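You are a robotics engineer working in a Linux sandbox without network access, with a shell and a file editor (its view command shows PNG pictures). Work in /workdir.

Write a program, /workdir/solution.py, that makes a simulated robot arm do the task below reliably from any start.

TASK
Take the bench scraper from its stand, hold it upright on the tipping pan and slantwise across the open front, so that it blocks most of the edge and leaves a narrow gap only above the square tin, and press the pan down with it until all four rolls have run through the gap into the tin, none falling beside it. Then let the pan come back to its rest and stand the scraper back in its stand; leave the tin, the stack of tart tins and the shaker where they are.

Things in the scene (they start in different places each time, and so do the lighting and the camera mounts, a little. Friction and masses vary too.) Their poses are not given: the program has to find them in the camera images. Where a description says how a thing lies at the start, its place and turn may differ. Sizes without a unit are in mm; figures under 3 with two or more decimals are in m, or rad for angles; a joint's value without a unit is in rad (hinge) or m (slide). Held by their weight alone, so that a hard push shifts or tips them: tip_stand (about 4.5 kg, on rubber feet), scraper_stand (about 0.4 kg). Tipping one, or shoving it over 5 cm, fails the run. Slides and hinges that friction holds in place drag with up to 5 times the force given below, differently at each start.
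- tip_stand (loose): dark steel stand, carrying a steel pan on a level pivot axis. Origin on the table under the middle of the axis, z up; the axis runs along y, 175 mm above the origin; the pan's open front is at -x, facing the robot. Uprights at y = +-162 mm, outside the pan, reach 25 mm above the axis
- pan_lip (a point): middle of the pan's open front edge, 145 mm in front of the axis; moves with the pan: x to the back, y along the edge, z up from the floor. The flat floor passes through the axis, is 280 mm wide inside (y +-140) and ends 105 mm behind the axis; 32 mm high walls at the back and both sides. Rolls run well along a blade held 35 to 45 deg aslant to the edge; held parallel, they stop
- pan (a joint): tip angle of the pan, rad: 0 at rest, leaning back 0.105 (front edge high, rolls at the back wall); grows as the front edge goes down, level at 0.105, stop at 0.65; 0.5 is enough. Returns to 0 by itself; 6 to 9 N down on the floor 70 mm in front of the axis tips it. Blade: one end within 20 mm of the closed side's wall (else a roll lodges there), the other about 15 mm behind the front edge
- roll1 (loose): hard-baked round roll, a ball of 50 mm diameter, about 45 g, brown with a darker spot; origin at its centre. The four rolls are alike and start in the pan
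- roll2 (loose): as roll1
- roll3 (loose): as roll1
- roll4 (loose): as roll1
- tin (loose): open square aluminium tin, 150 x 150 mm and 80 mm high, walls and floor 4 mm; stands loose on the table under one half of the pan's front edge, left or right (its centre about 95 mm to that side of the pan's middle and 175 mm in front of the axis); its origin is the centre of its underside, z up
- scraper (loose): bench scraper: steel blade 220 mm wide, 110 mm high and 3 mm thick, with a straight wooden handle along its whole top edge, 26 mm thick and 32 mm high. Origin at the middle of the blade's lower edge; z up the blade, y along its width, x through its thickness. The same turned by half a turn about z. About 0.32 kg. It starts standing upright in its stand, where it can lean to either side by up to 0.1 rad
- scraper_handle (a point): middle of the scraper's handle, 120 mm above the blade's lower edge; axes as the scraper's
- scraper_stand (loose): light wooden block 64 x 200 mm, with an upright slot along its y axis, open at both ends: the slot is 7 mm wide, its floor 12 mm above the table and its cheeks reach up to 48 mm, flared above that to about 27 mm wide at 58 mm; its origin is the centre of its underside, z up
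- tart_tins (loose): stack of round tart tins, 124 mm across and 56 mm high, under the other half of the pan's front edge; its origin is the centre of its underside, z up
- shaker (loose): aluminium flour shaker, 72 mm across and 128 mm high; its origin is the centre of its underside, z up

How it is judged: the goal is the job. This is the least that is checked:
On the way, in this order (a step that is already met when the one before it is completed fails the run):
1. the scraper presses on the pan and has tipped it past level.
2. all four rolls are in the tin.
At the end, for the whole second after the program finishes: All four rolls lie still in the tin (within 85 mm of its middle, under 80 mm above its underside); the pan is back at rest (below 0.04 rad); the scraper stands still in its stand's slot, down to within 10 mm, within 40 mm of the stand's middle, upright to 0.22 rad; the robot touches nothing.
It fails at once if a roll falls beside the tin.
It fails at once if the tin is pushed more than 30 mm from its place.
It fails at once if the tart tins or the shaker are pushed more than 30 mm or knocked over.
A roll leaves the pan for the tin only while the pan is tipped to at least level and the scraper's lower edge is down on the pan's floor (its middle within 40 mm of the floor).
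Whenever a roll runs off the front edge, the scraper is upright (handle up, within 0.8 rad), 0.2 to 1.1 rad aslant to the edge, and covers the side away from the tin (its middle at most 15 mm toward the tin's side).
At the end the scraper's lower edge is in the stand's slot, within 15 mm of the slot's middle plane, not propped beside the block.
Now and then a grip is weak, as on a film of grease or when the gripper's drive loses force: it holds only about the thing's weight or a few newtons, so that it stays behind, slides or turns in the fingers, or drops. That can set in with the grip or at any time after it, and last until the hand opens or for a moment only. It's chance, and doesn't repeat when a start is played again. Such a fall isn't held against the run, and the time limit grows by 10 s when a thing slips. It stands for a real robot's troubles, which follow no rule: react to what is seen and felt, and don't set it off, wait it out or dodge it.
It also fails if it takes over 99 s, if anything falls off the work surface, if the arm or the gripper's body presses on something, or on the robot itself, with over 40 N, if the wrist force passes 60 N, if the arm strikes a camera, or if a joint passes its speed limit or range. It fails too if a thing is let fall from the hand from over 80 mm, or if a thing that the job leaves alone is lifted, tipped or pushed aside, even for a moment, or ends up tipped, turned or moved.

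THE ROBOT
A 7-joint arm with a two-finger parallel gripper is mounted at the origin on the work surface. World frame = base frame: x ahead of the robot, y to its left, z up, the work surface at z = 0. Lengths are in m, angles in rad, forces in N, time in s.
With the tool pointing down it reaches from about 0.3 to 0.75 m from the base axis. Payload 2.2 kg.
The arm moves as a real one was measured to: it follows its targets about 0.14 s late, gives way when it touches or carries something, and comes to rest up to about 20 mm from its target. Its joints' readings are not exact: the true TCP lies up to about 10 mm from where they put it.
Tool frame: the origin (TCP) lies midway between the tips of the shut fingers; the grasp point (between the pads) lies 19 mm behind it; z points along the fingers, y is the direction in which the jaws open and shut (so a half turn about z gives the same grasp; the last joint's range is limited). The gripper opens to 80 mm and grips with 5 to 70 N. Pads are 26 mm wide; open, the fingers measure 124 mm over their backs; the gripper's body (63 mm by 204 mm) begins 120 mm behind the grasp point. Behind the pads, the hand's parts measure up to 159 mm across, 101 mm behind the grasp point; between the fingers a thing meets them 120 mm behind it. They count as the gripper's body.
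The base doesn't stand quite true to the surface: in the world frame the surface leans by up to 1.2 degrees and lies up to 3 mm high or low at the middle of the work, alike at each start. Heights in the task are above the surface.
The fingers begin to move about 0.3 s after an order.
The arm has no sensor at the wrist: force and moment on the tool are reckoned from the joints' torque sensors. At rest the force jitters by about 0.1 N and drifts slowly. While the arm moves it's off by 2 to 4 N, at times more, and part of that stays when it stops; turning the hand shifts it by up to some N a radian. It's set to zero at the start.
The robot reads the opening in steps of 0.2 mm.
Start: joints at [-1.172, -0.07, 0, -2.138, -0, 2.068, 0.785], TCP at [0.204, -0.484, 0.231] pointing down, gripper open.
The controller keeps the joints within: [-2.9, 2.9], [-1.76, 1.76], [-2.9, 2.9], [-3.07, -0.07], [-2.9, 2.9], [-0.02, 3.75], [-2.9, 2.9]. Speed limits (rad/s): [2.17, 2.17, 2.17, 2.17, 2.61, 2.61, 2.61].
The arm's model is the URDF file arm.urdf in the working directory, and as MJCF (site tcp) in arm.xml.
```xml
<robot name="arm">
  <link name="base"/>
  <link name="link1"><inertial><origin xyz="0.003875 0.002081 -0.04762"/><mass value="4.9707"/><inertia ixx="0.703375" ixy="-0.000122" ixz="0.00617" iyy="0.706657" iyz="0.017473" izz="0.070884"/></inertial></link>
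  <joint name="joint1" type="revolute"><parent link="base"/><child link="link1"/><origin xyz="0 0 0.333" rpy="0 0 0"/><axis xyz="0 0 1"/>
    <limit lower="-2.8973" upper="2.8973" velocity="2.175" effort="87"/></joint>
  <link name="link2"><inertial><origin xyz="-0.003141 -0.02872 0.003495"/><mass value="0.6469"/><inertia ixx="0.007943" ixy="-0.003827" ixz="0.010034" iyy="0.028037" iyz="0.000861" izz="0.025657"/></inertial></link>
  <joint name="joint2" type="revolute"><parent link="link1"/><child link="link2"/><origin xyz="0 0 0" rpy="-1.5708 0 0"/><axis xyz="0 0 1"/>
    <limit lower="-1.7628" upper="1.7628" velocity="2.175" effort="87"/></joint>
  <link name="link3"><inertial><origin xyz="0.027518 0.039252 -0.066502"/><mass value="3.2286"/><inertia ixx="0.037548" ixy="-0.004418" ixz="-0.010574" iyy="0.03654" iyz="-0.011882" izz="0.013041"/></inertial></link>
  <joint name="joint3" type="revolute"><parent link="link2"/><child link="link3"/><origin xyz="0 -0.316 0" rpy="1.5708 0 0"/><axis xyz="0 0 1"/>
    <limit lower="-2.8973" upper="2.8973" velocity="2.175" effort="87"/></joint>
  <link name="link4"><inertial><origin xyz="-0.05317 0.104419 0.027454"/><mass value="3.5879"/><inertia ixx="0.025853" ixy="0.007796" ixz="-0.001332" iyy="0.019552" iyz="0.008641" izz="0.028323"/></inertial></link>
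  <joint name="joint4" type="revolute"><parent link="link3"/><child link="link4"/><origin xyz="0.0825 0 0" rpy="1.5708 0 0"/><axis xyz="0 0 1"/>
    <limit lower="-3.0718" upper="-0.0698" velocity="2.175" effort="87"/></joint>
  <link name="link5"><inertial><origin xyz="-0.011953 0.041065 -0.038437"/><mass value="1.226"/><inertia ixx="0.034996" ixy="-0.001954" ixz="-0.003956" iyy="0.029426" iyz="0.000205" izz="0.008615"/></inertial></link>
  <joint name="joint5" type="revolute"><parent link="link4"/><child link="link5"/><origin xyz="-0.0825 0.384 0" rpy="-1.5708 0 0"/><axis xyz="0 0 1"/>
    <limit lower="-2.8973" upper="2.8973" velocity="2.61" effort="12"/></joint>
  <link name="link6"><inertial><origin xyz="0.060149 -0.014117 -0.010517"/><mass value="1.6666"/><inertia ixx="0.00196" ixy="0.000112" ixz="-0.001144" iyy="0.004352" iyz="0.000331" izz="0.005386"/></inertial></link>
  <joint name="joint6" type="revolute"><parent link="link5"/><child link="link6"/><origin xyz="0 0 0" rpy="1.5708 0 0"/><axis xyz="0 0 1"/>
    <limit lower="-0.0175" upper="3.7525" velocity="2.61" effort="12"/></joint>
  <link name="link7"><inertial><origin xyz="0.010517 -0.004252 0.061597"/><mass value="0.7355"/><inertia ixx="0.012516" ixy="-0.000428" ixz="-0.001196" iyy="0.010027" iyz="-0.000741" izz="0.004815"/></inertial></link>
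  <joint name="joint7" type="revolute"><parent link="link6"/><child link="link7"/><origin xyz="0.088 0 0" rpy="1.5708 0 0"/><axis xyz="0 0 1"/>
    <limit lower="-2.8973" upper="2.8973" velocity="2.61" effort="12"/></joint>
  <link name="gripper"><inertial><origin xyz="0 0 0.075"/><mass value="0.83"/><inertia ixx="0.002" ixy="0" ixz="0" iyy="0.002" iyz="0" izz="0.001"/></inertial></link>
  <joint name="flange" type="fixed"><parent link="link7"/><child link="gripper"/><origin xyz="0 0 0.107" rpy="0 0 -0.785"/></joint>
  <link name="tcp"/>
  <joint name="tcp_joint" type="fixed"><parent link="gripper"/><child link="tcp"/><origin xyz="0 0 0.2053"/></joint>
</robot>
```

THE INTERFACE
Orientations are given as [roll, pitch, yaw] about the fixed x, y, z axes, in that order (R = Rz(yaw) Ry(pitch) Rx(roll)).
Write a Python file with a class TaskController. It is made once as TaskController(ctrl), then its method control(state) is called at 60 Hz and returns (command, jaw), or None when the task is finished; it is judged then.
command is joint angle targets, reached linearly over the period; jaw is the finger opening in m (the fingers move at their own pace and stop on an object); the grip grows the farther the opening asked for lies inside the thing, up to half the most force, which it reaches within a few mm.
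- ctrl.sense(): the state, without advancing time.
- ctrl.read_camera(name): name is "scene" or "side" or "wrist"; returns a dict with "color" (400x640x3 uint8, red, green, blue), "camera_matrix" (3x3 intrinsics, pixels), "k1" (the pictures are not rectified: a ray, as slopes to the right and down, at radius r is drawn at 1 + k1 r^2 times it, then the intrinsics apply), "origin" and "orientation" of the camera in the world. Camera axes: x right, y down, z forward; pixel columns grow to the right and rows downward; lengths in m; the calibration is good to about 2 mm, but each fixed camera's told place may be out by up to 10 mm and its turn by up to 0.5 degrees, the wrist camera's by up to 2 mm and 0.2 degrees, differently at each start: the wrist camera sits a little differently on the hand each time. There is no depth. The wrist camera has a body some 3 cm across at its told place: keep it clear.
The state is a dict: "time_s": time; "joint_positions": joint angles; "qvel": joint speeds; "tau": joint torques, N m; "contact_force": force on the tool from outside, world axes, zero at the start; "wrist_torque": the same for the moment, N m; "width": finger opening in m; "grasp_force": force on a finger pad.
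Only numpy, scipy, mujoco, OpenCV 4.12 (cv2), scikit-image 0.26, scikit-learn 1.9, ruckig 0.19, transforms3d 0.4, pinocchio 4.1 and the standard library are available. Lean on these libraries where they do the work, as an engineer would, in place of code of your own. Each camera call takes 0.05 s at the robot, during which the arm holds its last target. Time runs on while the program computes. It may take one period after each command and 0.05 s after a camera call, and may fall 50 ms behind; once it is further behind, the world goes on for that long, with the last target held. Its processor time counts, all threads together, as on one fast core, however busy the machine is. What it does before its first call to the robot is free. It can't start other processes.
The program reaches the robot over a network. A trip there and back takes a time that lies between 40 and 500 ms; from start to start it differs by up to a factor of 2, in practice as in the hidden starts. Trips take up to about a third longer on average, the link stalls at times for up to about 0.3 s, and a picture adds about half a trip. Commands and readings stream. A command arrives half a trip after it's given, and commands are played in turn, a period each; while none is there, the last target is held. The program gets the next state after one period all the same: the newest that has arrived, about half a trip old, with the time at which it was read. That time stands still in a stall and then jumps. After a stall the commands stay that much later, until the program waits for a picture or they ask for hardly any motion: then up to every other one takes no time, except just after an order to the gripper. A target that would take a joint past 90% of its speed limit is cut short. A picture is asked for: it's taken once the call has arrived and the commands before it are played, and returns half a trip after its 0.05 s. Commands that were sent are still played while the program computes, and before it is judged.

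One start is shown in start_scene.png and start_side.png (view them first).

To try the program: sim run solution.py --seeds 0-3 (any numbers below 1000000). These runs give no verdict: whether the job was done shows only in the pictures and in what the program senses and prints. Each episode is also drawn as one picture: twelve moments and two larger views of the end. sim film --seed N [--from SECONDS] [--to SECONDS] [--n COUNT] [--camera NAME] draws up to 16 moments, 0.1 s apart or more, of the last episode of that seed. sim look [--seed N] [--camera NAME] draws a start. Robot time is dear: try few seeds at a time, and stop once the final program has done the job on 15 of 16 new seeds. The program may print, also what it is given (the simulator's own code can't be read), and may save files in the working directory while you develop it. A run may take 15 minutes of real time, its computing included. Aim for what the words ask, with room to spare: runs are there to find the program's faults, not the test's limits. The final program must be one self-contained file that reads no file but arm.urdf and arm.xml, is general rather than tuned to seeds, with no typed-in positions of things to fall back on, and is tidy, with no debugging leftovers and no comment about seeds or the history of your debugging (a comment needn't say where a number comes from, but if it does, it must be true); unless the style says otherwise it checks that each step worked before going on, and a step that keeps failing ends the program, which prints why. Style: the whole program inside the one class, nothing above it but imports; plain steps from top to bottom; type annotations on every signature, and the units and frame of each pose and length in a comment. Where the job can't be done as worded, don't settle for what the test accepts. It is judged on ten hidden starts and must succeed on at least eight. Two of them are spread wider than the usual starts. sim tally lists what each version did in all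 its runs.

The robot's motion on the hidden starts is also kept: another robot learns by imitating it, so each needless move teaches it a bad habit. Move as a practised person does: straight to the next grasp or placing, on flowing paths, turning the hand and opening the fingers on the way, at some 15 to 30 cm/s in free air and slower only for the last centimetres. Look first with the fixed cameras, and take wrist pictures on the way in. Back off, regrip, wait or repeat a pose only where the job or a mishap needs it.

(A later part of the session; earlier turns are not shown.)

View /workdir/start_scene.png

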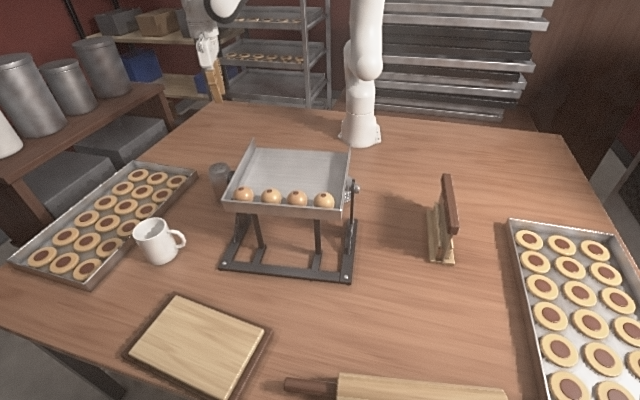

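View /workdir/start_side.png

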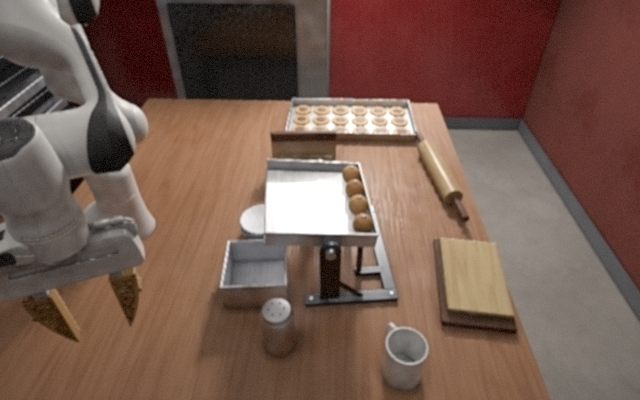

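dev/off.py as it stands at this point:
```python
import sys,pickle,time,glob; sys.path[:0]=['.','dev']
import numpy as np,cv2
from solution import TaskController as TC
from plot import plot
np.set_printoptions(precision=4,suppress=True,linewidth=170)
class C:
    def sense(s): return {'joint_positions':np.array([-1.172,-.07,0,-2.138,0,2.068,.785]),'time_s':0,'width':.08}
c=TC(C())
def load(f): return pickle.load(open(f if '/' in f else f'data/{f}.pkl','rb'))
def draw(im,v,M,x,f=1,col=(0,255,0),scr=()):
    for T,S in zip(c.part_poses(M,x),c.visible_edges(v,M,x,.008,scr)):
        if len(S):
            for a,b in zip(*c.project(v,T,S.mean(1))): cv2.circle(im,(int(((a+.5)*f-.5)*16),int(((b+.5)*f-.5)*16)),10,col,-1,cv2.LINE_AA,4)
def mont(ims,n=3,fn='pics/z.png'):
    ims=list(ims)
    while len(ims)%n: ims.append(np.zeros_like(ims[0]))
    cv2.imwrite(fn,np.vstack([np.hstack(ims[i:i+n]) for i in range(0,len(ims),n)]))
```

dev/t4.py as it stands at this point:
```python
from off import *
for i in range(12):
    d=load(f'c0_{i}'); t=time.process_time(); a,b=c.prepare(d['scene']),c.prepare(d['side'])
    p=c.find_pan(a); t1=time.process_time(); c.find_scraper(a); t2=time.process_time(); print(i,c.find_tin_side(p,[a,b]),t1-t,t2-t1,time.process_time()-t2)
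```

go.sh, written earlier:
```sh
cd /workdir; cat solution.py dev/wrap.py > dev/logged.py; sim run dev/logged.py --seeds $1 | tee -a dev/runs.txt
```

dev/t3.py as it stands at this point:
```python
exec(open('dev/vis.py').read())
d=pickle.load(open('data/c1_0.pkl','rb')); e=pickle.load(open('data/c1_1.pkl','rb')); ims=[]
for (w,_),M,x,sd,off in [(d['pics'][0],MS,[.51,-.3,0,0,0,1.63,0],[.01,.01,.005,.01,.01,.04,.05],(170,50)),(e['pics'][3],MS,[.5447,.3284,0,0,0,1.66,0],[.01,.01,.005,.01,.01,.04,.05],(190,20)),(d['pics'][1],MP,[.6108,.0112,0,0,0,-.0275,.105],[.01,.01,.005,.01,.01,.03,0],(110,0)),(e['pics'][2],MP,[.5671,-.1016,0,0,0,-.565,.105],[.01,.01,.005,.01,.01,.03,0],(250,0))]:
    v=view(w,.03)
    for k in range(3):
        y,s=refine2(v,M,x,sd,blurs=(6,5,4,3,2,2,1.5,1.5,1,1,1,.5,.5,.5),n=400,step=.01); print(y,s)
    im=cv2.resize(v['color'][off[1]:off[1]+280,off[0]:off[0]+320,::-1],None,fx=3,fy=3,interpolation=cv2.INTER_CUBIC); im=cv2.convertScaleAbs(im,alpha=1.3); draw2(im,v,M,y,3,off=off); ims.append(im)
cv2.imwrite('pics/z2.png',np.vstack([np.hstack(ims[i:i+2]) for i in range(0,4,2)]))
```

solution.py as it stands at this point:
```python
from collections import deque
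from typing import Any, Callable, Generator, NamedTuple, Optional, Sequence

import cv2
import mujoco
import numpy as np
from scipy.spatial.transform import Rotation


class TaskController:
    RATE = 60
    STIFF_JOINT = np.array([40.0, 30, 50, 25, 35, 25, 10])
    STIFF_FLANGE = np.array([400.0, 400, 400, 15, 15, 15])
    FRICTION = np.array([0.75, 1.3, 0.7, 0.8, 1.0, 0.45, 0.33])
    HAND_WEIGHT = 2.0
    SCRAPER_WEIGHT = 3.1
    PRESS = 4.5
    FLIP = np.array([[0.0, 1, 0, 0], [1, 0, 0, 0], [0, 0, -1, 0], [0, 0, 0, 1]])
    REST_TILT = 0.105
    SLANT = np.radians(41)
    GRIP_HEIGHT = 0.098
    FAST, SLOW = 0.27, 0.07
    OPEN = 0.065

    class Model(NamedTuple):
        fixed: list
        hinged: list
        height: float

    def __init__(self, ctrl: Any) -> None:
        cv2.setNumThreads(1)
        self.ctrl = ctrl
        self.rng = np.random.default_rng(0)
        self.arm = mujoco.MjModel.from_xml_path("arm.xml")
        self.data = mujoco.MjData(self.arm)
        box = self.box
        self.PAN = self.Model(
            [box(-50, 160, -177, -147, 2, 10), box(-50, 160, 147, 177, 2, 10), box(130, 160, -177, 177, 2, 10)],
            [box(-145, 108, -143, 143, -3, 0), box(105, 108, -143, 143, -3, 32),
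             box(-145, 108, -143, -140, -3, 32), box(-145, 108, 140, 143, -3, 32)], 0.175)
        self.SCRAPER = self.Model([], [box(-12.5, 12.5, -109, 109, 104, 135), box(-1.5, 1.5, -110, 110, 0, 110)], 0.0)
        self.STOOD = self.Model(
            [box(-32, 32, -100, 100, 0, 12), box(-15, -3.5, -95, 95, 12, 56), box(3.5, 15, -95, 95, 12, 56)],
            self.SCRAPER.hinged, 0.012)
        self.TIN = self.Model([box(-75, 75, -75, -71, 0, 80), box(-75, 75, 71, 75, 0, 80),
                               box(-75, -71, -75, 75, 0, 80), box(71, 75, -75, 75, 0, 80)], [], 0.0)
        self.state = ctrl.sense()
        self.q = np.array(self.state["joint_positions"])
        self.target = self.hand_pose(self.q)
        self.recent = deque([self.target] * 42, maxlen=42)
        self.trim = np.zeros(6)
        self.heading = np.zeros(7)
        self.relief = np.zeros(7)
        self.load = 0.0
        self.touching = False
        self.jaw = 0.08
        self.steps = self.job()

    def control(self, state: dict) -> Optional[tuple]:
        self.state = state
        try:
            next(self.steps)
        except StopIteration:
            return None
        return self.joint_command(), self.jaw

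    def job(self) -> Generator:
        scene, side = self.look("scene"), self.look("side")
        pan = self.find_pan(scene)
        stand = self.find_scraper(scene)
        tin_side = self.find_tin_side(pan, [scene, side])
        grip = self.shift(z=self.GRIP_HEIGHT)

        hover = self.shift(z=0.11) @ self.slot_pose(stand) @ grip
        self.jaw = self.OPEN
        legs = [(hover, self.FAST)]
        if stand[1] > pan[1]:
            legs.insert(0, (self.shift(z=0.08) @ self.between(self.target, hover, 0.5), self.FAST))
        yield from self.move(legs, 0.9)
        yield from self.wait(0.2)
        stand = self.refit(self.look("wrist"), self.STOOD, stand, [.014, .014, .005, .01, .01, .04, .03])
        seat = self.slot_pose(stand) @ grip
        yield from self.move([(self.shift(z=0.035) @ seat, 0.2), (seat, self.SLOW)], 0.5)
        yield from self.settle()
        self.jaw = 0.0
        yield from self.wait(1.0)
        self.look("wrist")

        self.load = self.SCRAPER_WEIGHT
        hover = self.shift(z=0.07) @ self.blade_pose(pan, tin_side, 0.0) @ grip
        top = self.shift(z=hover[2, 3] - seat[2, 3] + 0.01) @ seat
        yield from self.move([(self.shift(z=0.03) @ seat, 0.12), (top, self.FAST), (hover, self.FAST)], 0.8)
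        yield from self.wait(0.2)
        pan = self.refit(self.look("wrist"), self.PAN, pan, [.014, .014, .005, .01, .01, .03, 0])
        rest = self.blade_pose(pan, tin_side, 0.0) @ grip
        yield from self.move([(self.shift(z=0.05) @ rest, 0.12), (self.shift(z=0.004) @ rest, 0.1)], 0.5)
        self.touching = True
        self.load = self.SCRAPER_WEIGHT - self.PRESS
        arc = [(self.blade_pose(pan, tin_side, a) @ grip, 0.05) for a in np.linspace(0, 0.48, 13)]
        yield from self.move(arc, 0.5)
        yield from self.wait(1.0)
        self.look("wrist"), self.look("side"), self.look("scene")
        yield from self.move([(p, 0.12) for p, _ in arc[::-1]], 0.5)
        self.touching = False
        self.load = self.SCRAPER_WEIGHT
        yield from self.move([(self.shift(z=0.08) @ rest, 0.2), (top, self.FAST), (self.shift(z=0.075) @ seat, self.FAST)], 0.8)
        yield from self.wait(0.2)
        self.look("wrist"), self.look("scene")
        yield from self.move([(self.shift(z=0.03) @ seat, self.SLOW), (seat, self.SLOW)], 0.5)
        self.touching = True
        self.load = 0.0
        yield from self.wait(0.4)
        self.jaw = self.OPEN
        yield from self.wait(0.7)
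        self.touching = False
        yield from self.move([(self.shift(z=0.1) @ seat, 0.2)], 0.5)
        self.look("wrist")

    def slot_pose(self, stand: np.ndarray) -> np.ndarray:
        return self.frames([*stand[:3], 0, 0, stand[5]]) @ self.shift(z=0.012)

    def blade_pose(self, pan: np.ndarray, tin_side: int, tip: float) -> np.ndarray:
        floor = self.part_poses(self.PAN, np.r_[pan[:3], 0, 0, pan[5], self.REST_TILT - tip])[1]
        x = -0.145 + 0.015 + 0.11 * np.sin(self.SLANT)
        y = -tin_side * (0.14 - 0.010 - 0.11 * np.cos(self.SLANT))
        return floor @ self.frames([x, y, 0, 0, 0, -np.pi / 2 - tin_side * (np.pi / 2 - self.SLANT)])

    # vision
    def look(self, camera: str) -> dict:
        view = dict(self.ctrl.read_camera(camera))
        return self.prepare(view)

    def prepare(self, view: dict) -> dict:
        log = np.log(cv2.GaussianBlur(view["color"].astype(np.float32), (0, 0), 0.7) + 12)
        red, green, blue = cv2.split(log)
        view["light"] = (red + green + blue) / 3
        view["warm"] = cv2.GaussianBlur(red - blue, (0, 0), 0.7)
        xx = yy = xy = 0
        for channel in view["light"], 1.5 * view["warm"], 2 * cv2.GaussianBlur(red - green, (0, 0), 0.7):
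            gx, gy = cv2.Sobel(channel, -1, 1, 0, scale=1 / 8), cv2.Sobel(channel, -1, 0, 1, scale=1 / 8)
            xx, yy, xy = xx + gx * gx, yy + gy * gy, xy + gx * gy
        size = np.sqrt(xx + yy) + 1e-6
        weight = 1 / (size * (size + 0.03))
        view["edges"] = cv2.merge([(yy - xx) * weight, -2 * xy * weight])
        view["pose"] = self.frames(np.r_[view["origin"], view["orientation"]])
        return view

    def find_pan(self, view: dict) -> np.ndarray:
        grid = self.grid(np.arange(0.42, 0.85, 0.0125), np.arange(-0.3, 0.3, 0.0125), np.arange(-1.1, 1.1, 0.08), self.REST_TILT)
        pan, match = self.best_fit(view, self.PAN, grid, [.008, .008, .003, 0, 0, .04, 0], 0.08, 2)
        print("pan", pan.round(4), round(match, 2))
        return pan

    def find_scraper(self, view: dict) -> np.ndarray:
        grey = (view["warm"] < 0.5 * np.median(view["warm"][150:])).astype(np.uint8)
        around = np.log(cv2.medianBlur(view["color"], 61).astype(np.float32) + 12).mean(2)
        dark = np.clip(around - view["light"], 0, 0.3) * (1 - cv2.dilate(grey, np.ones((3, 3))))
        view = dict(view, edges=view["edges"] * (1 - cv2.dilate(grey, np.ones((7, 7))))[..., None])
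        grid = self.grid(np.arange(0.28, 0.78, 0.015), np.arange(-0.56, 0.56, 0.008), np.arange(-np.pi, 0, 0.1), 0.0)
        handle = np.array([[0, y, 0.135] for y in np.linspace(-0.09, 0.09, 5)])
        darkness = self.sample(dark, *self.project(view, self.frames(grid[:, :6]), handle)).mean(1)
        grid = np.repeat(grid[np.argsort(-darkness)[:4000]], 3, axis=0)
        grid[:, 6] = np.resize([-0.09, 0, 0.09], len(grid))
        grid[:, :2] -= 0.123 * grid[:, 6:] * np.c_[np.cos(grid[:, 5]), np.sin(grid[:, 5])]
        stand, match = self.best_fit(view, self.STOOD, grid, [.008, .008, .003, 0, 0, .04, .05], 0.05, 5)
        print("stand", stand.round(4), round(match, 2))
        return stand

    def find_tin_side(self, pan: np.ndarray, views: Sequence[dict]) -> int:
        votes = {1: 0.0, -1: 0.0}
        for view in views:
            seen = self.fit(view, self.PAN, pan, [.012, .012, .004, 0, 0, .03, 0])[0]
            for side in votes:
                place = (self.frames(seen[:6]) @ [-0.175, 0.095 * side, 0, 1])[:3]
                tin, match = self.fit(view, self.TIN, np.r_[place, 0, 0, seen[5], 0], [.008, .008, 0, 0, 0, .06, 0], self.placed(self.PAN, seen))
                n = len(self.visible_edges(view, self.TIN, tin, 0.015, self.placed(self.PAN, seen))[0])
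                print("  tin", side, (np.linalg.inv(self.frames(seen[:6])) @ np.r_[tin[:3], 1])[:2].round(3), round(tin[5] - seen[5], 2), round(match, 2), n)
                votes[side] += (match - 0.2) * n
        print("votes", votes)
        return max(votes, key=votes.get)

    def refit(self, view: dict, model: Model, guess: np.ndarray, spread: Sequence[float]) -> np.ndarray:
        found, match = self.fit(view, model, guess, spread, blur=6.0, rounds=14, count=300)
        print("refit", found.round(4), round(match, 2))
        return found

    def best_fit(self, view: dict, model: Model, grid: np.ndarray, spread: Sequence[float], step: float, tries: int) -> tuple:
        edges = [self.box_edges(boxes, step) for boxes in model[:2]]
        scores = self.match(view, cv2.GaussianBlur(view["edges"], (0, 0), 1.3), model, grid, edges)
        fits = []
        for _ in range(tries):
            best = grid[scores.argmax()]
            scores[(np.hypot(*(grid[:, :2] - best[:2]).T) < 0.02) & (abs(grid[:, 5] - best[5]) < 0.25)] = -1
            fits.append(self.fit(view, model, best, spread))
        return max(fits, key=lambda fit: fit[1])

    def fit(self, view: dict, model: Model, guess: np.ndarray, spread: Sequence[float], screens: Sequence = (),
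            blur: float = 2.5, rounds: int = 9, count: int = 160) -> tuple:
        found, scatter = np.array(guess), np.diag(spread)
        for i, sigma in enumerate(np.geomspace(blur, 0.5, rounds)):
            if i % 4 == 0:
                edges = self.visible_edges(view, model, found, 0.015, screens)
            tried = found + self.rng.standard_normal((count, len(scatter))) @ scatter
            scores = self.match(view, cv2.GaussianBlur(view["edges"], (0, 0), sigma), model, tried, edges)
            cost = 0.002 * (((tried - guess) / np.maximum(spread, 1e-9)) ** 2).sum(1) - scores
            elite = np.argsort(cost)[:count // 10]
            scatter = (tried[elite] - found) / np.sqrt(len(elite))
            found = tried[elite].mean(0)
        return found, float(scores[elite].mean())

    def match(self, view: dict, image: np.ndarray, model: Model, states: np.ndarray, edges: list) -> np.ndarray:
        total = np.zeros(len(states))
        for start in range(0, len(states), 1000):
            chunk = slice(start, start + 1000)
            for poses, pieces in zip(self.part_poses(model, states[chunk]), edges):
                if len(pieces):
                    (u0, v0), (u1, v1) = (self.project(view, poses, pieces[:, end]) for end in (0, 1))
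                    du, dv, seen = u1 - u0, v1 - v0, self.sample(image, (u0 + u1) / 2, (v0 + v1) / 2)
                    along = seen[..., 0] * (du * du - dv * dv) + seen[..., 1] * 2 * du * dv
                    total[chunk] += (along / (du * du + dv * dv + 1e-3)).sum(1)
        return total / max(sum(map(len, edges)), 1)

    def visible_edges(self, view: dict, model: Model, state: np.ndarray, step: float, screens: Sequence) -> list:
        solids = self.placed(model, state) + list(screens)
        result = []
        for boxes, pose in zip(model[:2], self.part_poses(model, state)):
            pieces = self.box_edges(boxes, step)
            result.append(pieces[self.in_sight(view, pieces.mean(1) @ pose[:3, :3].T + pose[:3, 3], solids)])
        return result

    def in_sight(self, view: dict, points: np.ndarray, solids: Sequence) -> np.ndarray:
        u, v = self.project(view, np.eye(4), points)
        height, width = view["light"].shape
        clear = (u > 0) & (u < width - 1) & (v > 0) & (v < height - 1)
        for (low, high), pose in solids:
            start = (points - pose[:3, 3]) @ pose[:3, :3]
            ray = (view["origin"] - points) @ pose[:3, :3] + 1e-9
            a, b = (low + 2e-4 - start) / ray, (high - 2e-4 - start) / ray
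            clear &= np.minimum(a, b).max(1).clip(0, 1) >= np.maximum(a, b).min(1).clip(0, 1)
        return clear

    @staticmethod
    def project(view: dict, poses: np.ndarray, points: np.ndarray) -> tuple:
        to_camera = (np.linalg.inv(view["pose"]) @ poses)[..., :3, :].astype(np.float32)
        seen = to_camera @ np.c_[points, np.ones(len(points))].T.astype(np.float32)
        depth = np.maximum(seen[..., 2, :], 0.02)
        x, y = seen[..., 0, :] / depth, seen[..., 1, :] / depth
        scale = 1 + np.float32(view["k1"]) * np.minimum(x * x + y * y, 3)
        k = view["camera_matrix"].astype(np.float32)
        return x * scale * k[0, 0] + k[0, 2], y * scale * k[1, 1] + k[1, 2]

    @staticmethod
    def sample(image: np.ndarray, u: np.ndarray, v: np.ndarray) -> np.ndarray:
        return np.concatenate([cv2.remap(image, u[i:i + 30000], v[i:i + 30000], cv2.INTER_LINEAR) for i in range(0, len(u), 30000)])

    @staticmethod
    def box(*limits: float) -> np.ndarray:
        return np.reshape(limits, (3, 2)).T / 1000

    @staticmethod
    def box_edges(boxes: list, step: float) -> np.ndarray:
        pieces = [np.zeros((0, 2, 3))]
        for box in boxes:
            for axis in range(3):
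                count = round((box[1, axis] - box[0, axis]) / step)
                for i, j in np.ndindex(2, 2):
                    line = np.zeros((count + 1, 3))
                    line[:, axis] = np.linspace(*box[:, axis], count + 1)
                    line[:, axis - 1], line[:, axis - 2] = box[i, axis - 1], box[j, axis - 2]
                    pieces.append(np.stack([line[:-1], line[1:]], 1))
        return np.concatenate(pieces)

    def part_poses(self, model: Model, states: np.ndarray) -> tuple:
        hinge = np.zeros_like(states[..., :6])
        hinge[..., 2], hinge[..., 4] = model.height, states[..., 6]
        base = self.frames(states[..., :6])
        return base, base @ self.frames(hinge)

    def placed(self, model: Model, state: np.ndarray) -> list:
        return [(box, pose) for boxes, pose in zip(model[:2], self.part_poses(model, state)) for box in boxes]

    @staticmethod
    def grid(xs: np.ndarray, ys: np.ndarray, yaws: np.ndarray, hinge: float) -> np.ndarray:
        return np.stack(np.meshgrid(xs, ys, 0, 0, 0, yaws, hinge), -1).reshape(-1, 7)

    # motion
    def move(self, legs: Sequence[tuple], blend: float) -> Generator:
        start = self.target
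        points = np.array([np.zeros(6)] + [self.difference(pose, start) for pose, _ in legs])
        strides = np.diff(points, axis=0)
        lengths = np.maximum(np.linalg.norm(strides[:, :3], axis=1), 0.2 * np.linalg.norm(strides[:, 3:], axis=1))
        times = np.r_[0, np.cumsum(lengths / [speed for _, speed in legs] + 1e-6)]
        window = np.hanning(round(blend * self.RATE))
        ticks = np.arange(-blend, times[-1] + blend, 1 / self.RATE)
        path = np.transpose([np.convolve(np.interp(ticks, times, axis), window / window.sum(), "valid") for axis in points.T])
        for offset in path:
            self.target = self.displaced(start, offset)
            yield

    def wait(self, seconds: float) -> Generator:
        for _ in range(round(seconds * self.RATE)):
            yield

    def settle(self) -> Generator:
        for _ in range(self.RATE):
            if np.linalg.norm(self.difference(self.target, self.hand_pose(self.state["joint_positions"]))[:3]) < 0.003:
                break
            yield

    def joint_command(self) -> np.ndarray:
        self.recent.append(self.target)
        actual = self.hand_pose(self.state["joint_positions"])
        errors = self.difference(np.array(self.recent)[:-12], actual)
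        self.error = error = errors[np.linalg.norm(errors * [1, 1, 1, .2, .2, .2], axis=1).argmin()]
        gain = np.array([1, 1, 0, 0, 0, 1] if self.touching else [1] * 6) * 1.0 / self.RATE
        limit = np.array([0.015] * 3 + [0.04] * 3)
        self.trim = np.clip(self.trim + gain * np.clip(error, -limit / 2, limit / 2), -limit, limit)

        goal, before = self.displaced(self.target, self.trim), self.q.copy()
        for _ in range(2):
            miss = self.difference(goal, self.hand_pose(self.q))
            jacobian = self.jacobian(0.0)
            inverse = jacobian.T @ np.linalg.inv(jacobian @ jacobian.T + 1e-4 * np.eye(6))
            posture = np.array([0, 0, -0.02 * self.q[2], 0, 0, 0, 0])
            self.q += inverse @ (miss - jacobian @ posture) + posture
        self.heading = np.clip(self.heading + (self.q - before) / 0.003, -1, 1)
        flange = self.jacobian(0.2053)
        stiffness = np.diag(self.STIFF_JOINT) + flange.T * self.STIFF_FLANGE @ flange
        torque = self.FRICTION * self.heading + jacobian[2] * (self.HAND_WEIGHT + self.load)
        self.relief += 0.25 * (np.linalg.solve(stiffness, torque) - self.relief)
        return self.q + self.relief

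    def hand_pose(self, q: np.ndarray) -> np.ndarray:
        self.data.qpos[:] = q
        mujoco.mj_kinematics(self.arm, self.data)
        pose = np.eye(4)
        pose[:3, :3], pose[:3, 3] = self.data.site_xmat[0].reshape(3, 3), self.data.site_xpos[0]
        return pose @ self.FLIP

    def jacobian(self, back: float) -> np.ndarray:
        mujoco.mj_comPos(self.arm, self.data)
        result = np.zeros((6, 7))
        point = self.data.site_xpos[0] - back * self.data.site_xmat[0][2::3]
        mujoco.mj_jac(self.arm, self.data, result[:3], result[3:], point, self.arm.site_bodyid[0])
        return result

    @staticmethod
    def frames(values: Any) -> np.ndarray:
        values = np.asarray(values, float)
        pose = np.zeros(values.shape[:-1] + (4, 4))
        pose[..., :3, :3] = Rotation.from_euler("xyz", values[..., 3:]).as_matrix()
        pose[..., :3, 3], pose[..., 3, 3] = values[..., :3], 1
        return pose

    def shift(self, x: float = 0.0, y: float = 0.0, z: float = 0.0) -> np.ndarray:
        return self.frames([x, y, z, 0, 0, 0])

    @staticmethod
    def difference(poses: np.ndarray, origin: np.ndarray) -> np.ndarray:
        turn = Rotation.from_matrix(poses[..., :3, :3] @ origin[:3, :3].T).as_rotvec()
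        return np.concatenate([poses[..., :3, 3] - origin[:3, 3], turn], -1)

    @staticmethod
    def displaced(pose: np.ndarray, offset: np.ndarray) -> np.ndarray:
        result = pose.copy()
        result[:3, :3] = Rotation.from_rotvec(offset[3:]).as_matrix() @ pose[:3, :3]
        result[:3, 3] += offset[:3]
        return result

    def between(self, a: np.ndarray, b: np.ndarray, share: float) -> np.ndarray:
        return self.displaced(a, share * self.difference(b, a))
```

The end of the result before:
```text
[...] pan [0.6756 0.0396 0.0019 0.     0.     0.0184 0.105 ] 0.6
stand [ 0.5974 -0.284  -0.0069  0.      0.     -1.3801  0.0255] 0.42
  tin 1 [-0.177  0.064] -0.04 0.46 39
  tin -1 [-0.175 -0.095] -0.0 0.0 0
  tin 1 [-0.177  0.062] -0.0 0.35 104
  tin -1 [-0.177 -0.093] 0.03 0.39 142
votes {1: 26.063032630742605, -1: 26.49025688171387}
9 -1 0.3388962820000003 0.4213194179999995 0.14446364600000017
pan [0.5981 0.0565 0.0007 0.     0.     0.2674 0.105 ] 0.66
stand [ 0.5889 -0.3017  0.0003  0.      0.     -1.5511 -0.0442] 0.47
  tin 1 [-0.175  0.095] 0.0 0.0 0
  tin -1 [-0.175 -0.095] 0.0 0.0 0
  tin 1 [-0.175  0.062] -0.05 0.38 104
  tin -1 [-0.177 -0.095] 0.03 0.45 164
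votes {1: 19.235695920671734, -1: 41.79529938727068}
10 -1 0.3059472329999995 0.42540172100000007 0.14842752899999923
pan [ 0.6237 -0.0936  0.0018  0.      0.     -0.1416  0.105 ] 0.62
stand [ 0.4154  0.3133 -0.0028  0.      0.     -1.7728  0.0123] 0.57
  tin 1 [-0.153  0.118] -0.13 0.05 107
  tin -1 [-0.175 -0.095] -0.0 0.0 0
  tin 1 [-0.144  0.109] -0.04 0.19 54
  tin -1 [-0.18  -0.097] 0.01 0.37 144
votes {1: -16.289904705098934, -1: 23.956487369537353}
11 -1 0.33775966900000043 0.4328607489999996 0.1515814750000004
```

```bash
cd /workdir; python - <<'E'
s=open('solution.py').read()
a=s.index("    def find_tin_side"); b=s.index("    def refit")
s=s[:a]+'''    def tin_vote(self, view: dict, pan: np.ndarray) -> float:
        pan = self.fit(view, self.PAN, pan, [.012, .012, .004, 0, 0, .03, 0], blur=4.0)[0]
        base = self.frames(pan[:6])
        screens = [(box + [[-0.006], [0.006]], pose) for box, pose in self.placed(self.PAN, pan)]
        angles = np.linspace(0, 2 * np.pi, 41)
        ring = np.c_[np.cos(angles), np.sin(angles)]
        square = np.c_[0.073 * ring / abs(ring).max(1, keepdims=True), np.full(41, 0.080)]
        circle = np.c_[0.062 * ring, np.full(41, 0.056)]
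        offsets = self.grid(*[np.linspace(-0.018, 0.018, 13)] * 2, np.linspace(-0.15, 0.15, 7), 0.0)
        image = cv2.GaussianBlur(view["edges"], (0, 0), 0.8)
        vote = 0.0
        for side in 1, -1:
            place = (base @ [-0.175, 0.095 * side, 0, 1])[:3]
            states = offsets + np.r_[place, 0, 0, pan[5], 0]
            matches, shares = [], []
            for rim in square, circle:
                pieces = np.stack([rim[:-1], rim[1:]], 1)
                shown = self.in_sight(view, pieces.mean(1) @ base[:3, :3].T + place, screens)
                matches.append(self.match(view, image, self.PAN, states, [pieces[shown]]).max())
                shares.append(shown.mean())
            print("  ", side, np.round(matches, 2), np.round(shares, 2))
            vote += side * (matches[0] - matches[1]) * min(shares)
        return vote

'''+s[b:]
s=s.replace('tin_side = self.find_tin_side(pan, [scene, side])','votes = [self.tin_vote(view, pan) for view in (scene, side)]\n        tin_side = 1 if sum(votes) > 0 else -1\n        print("votes", votes)')
open('solution.py','w').write(s)
E
cat > dev/t4.py <<'E'
from off import *
for i in range(12):
    d=load(f'c0_{i}'); a,b=c.prepare(d['scene']),c.prepare(d['side'])
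    p=c.find_pan(a); t2=time.process_time(); print(i,'VOTE',round(c.tin_vote(a,p),2),round(c.tin_vote(b,p),2),time.process_time()-t2)
for i in range(2):
    d=load(f'c1_{i}'); p=c.find_pan(c.prepare(d['scene']))
    print('VOTE',[round(c.tin_vote(c.prepare(w),p),2) for w,_ in d['pics']])
E
OMP_NUM_THREADS=1 python dev/t4.py | grep VOTE
```

```text
0 VOTE 0.15 0.48 0.10331838999999998
1 VOTE 0.24 0.22 0.09329017700000009
2 VOTE 0.16 0.56 0.0964376010000001
3 VOTE -0.1 -0.64 0.09220331700000006
4 VOTE -0.15 -0.3 0.10153406700000023
5 VOTE 0.12 0.66 0.09951198499999991
6 VOTE -0.05 -0.61 0.10391328999999994
7 VOTE 0.01 0.57 0.1041009009999998
8 VOTE 0.14 0.33 0.10160250699999995
9 VOTE -0.05 -0.54 0.0966641819999996
10 VOTE 0.0 -0.56 0.09580269100000027
11 VOTE -0.1 -0.56 0.09596006099999954
VOTE [np.float64(-0.21), np.float64(-0.07), np.float64(-0.19), np.float64(-0.4)]
VOTE [np.float64(-0.03), np.float64(0.26), np.float64(0.21), np.float64(0.67)]
```

```bash
cd /workdir; bash dev/go.sh 2-3
```

```text
seed 2: ran (30.57 s, 1.08 s of it while the program computed)
  peaks (forces smoothed over 0.04 s; joint_speed as a share of its limit): {'wrist_N': 21.0, 'joint_speed': 0.41}
  printed:
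    pan [ 5.678e-01 -1.019e-01  1.000e-04  0.000e+00  0.000e+00 -5.672e-01
      1.050e-01] 0.56
    stand [ 0.5511  0.3294 -0.0028  0.      0.     -1.4899  0.043 ] 0.57
       1 [0.73 0.35] [0.62 0.78]
       -1 [0. 0.] [0. 0.]
       1 [0. 0.] [0. 0.]
       -1 [0.45 0.81] [0.6  0.68]
    votes [np.float64(0.24085233672972645), np.float64(0.21822672949896915)]
    refit [ 5.5310e-01  3.1680e-01 -2.0000e-03  1.6500e-02  1.5000e-03 -1.5053e+00
      8.2000e-03] 0.74
    refit [ 0.5598 -0.1177 -0.0008  0.0244  0.0062 -0.601   0.105 ] 0.67
    LOG data/r_17158806.pkl
seed 3: ran (27.22 s, 1.12 s of it while the program computed)
  peaks (forces smoothed over 0.04 s; joint_speed as a share of its limit): {'wrist_N': 8.25, 'joint_speed': 0.48}
  printed:
    pan [ 0.611   0.0109 -0.0009  0.      0.     -0.0259  0.105 ] 0.62
    stand [ 5.1150e-01 -2.8880e-01  7.0000e-04  0.0000e+00  0.0000e+00 -1.4621e+00
     -4.8100e-02] 0.36
       1 [0.23 0.62] [0.35 0.25]
       -1 [0. 0.] [0. 0.]
       1 [0.29 0.83] [0.5  0.45]
       -1 [0.73 0.28] [0.85 1.  ]
    votes [np.float64(-0.09946112547601972), np.float64(-0.6267192113399506)]
    refit [ 0.5014 -0.2936 -0.0051  0.0335  0.01   -1.5098 -0.0022] 0.65
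    refit [ 0.6056  0.0075  0.0014  0.0027 -0.0159 -0.0477  0.105 ] 0.6
    LOG data/r_17150345.pkl
seed 2 drawn, picture: /workdir/pics/film_17_2.png
seed 3 drawn, picture: /workdir/pics/film_17_3.png
2 run
```

View /workdir/pics/film_17_2.png

```bash
cd /workdir; cat > dev/show.py <<'E'
from off import *
d=load(sys.argv[1]); L=d['log']; t=np.array([s['time_s'] for s in L]); g=lambda k:np.array([s[k] for s in L])
A=g('actual'); E=g('err'); tr=g('trim'); S=lambda a:[(t,a[:,i]) for i in range(a.shape[1])]
plot([('pos',S(A[:,:3,3])),('speed',[(t,np.linalg.norm(np.gradient(g('target')[:,:3,3],axis=0),axis=1)*60)]),('err mm',S(np.clip(E[:,:3]*1e3,-15,15))),('err rot',S(np.clip(E[:,3:],-.05,.05))),('trim mm',S(tr[:,:3]*1e3)),('trim rot',S(tr[:,3:])),('F',S(g('contact_force'))),('M',S(g('wrist_torque'))),('width',[(t,np.minimum(g('width'),.035))]),('grasp',[(t,g('grasp_force'))])],'pics/z2.png',H=140)
ims=[]
for n,i,p,st in d['pics']:
    im=p['color'][:,:,::-1].copy(); cv2.putText(im,'%s %.1f'%(n,st['time_s']),(5,20),0,.6,(0,255,0),2); ims.append(im)
mont(ims[2:])
E
python dev/show.py r_17158806
```

View /workdir/pics/z.png

View /workdir/pics/z2.png

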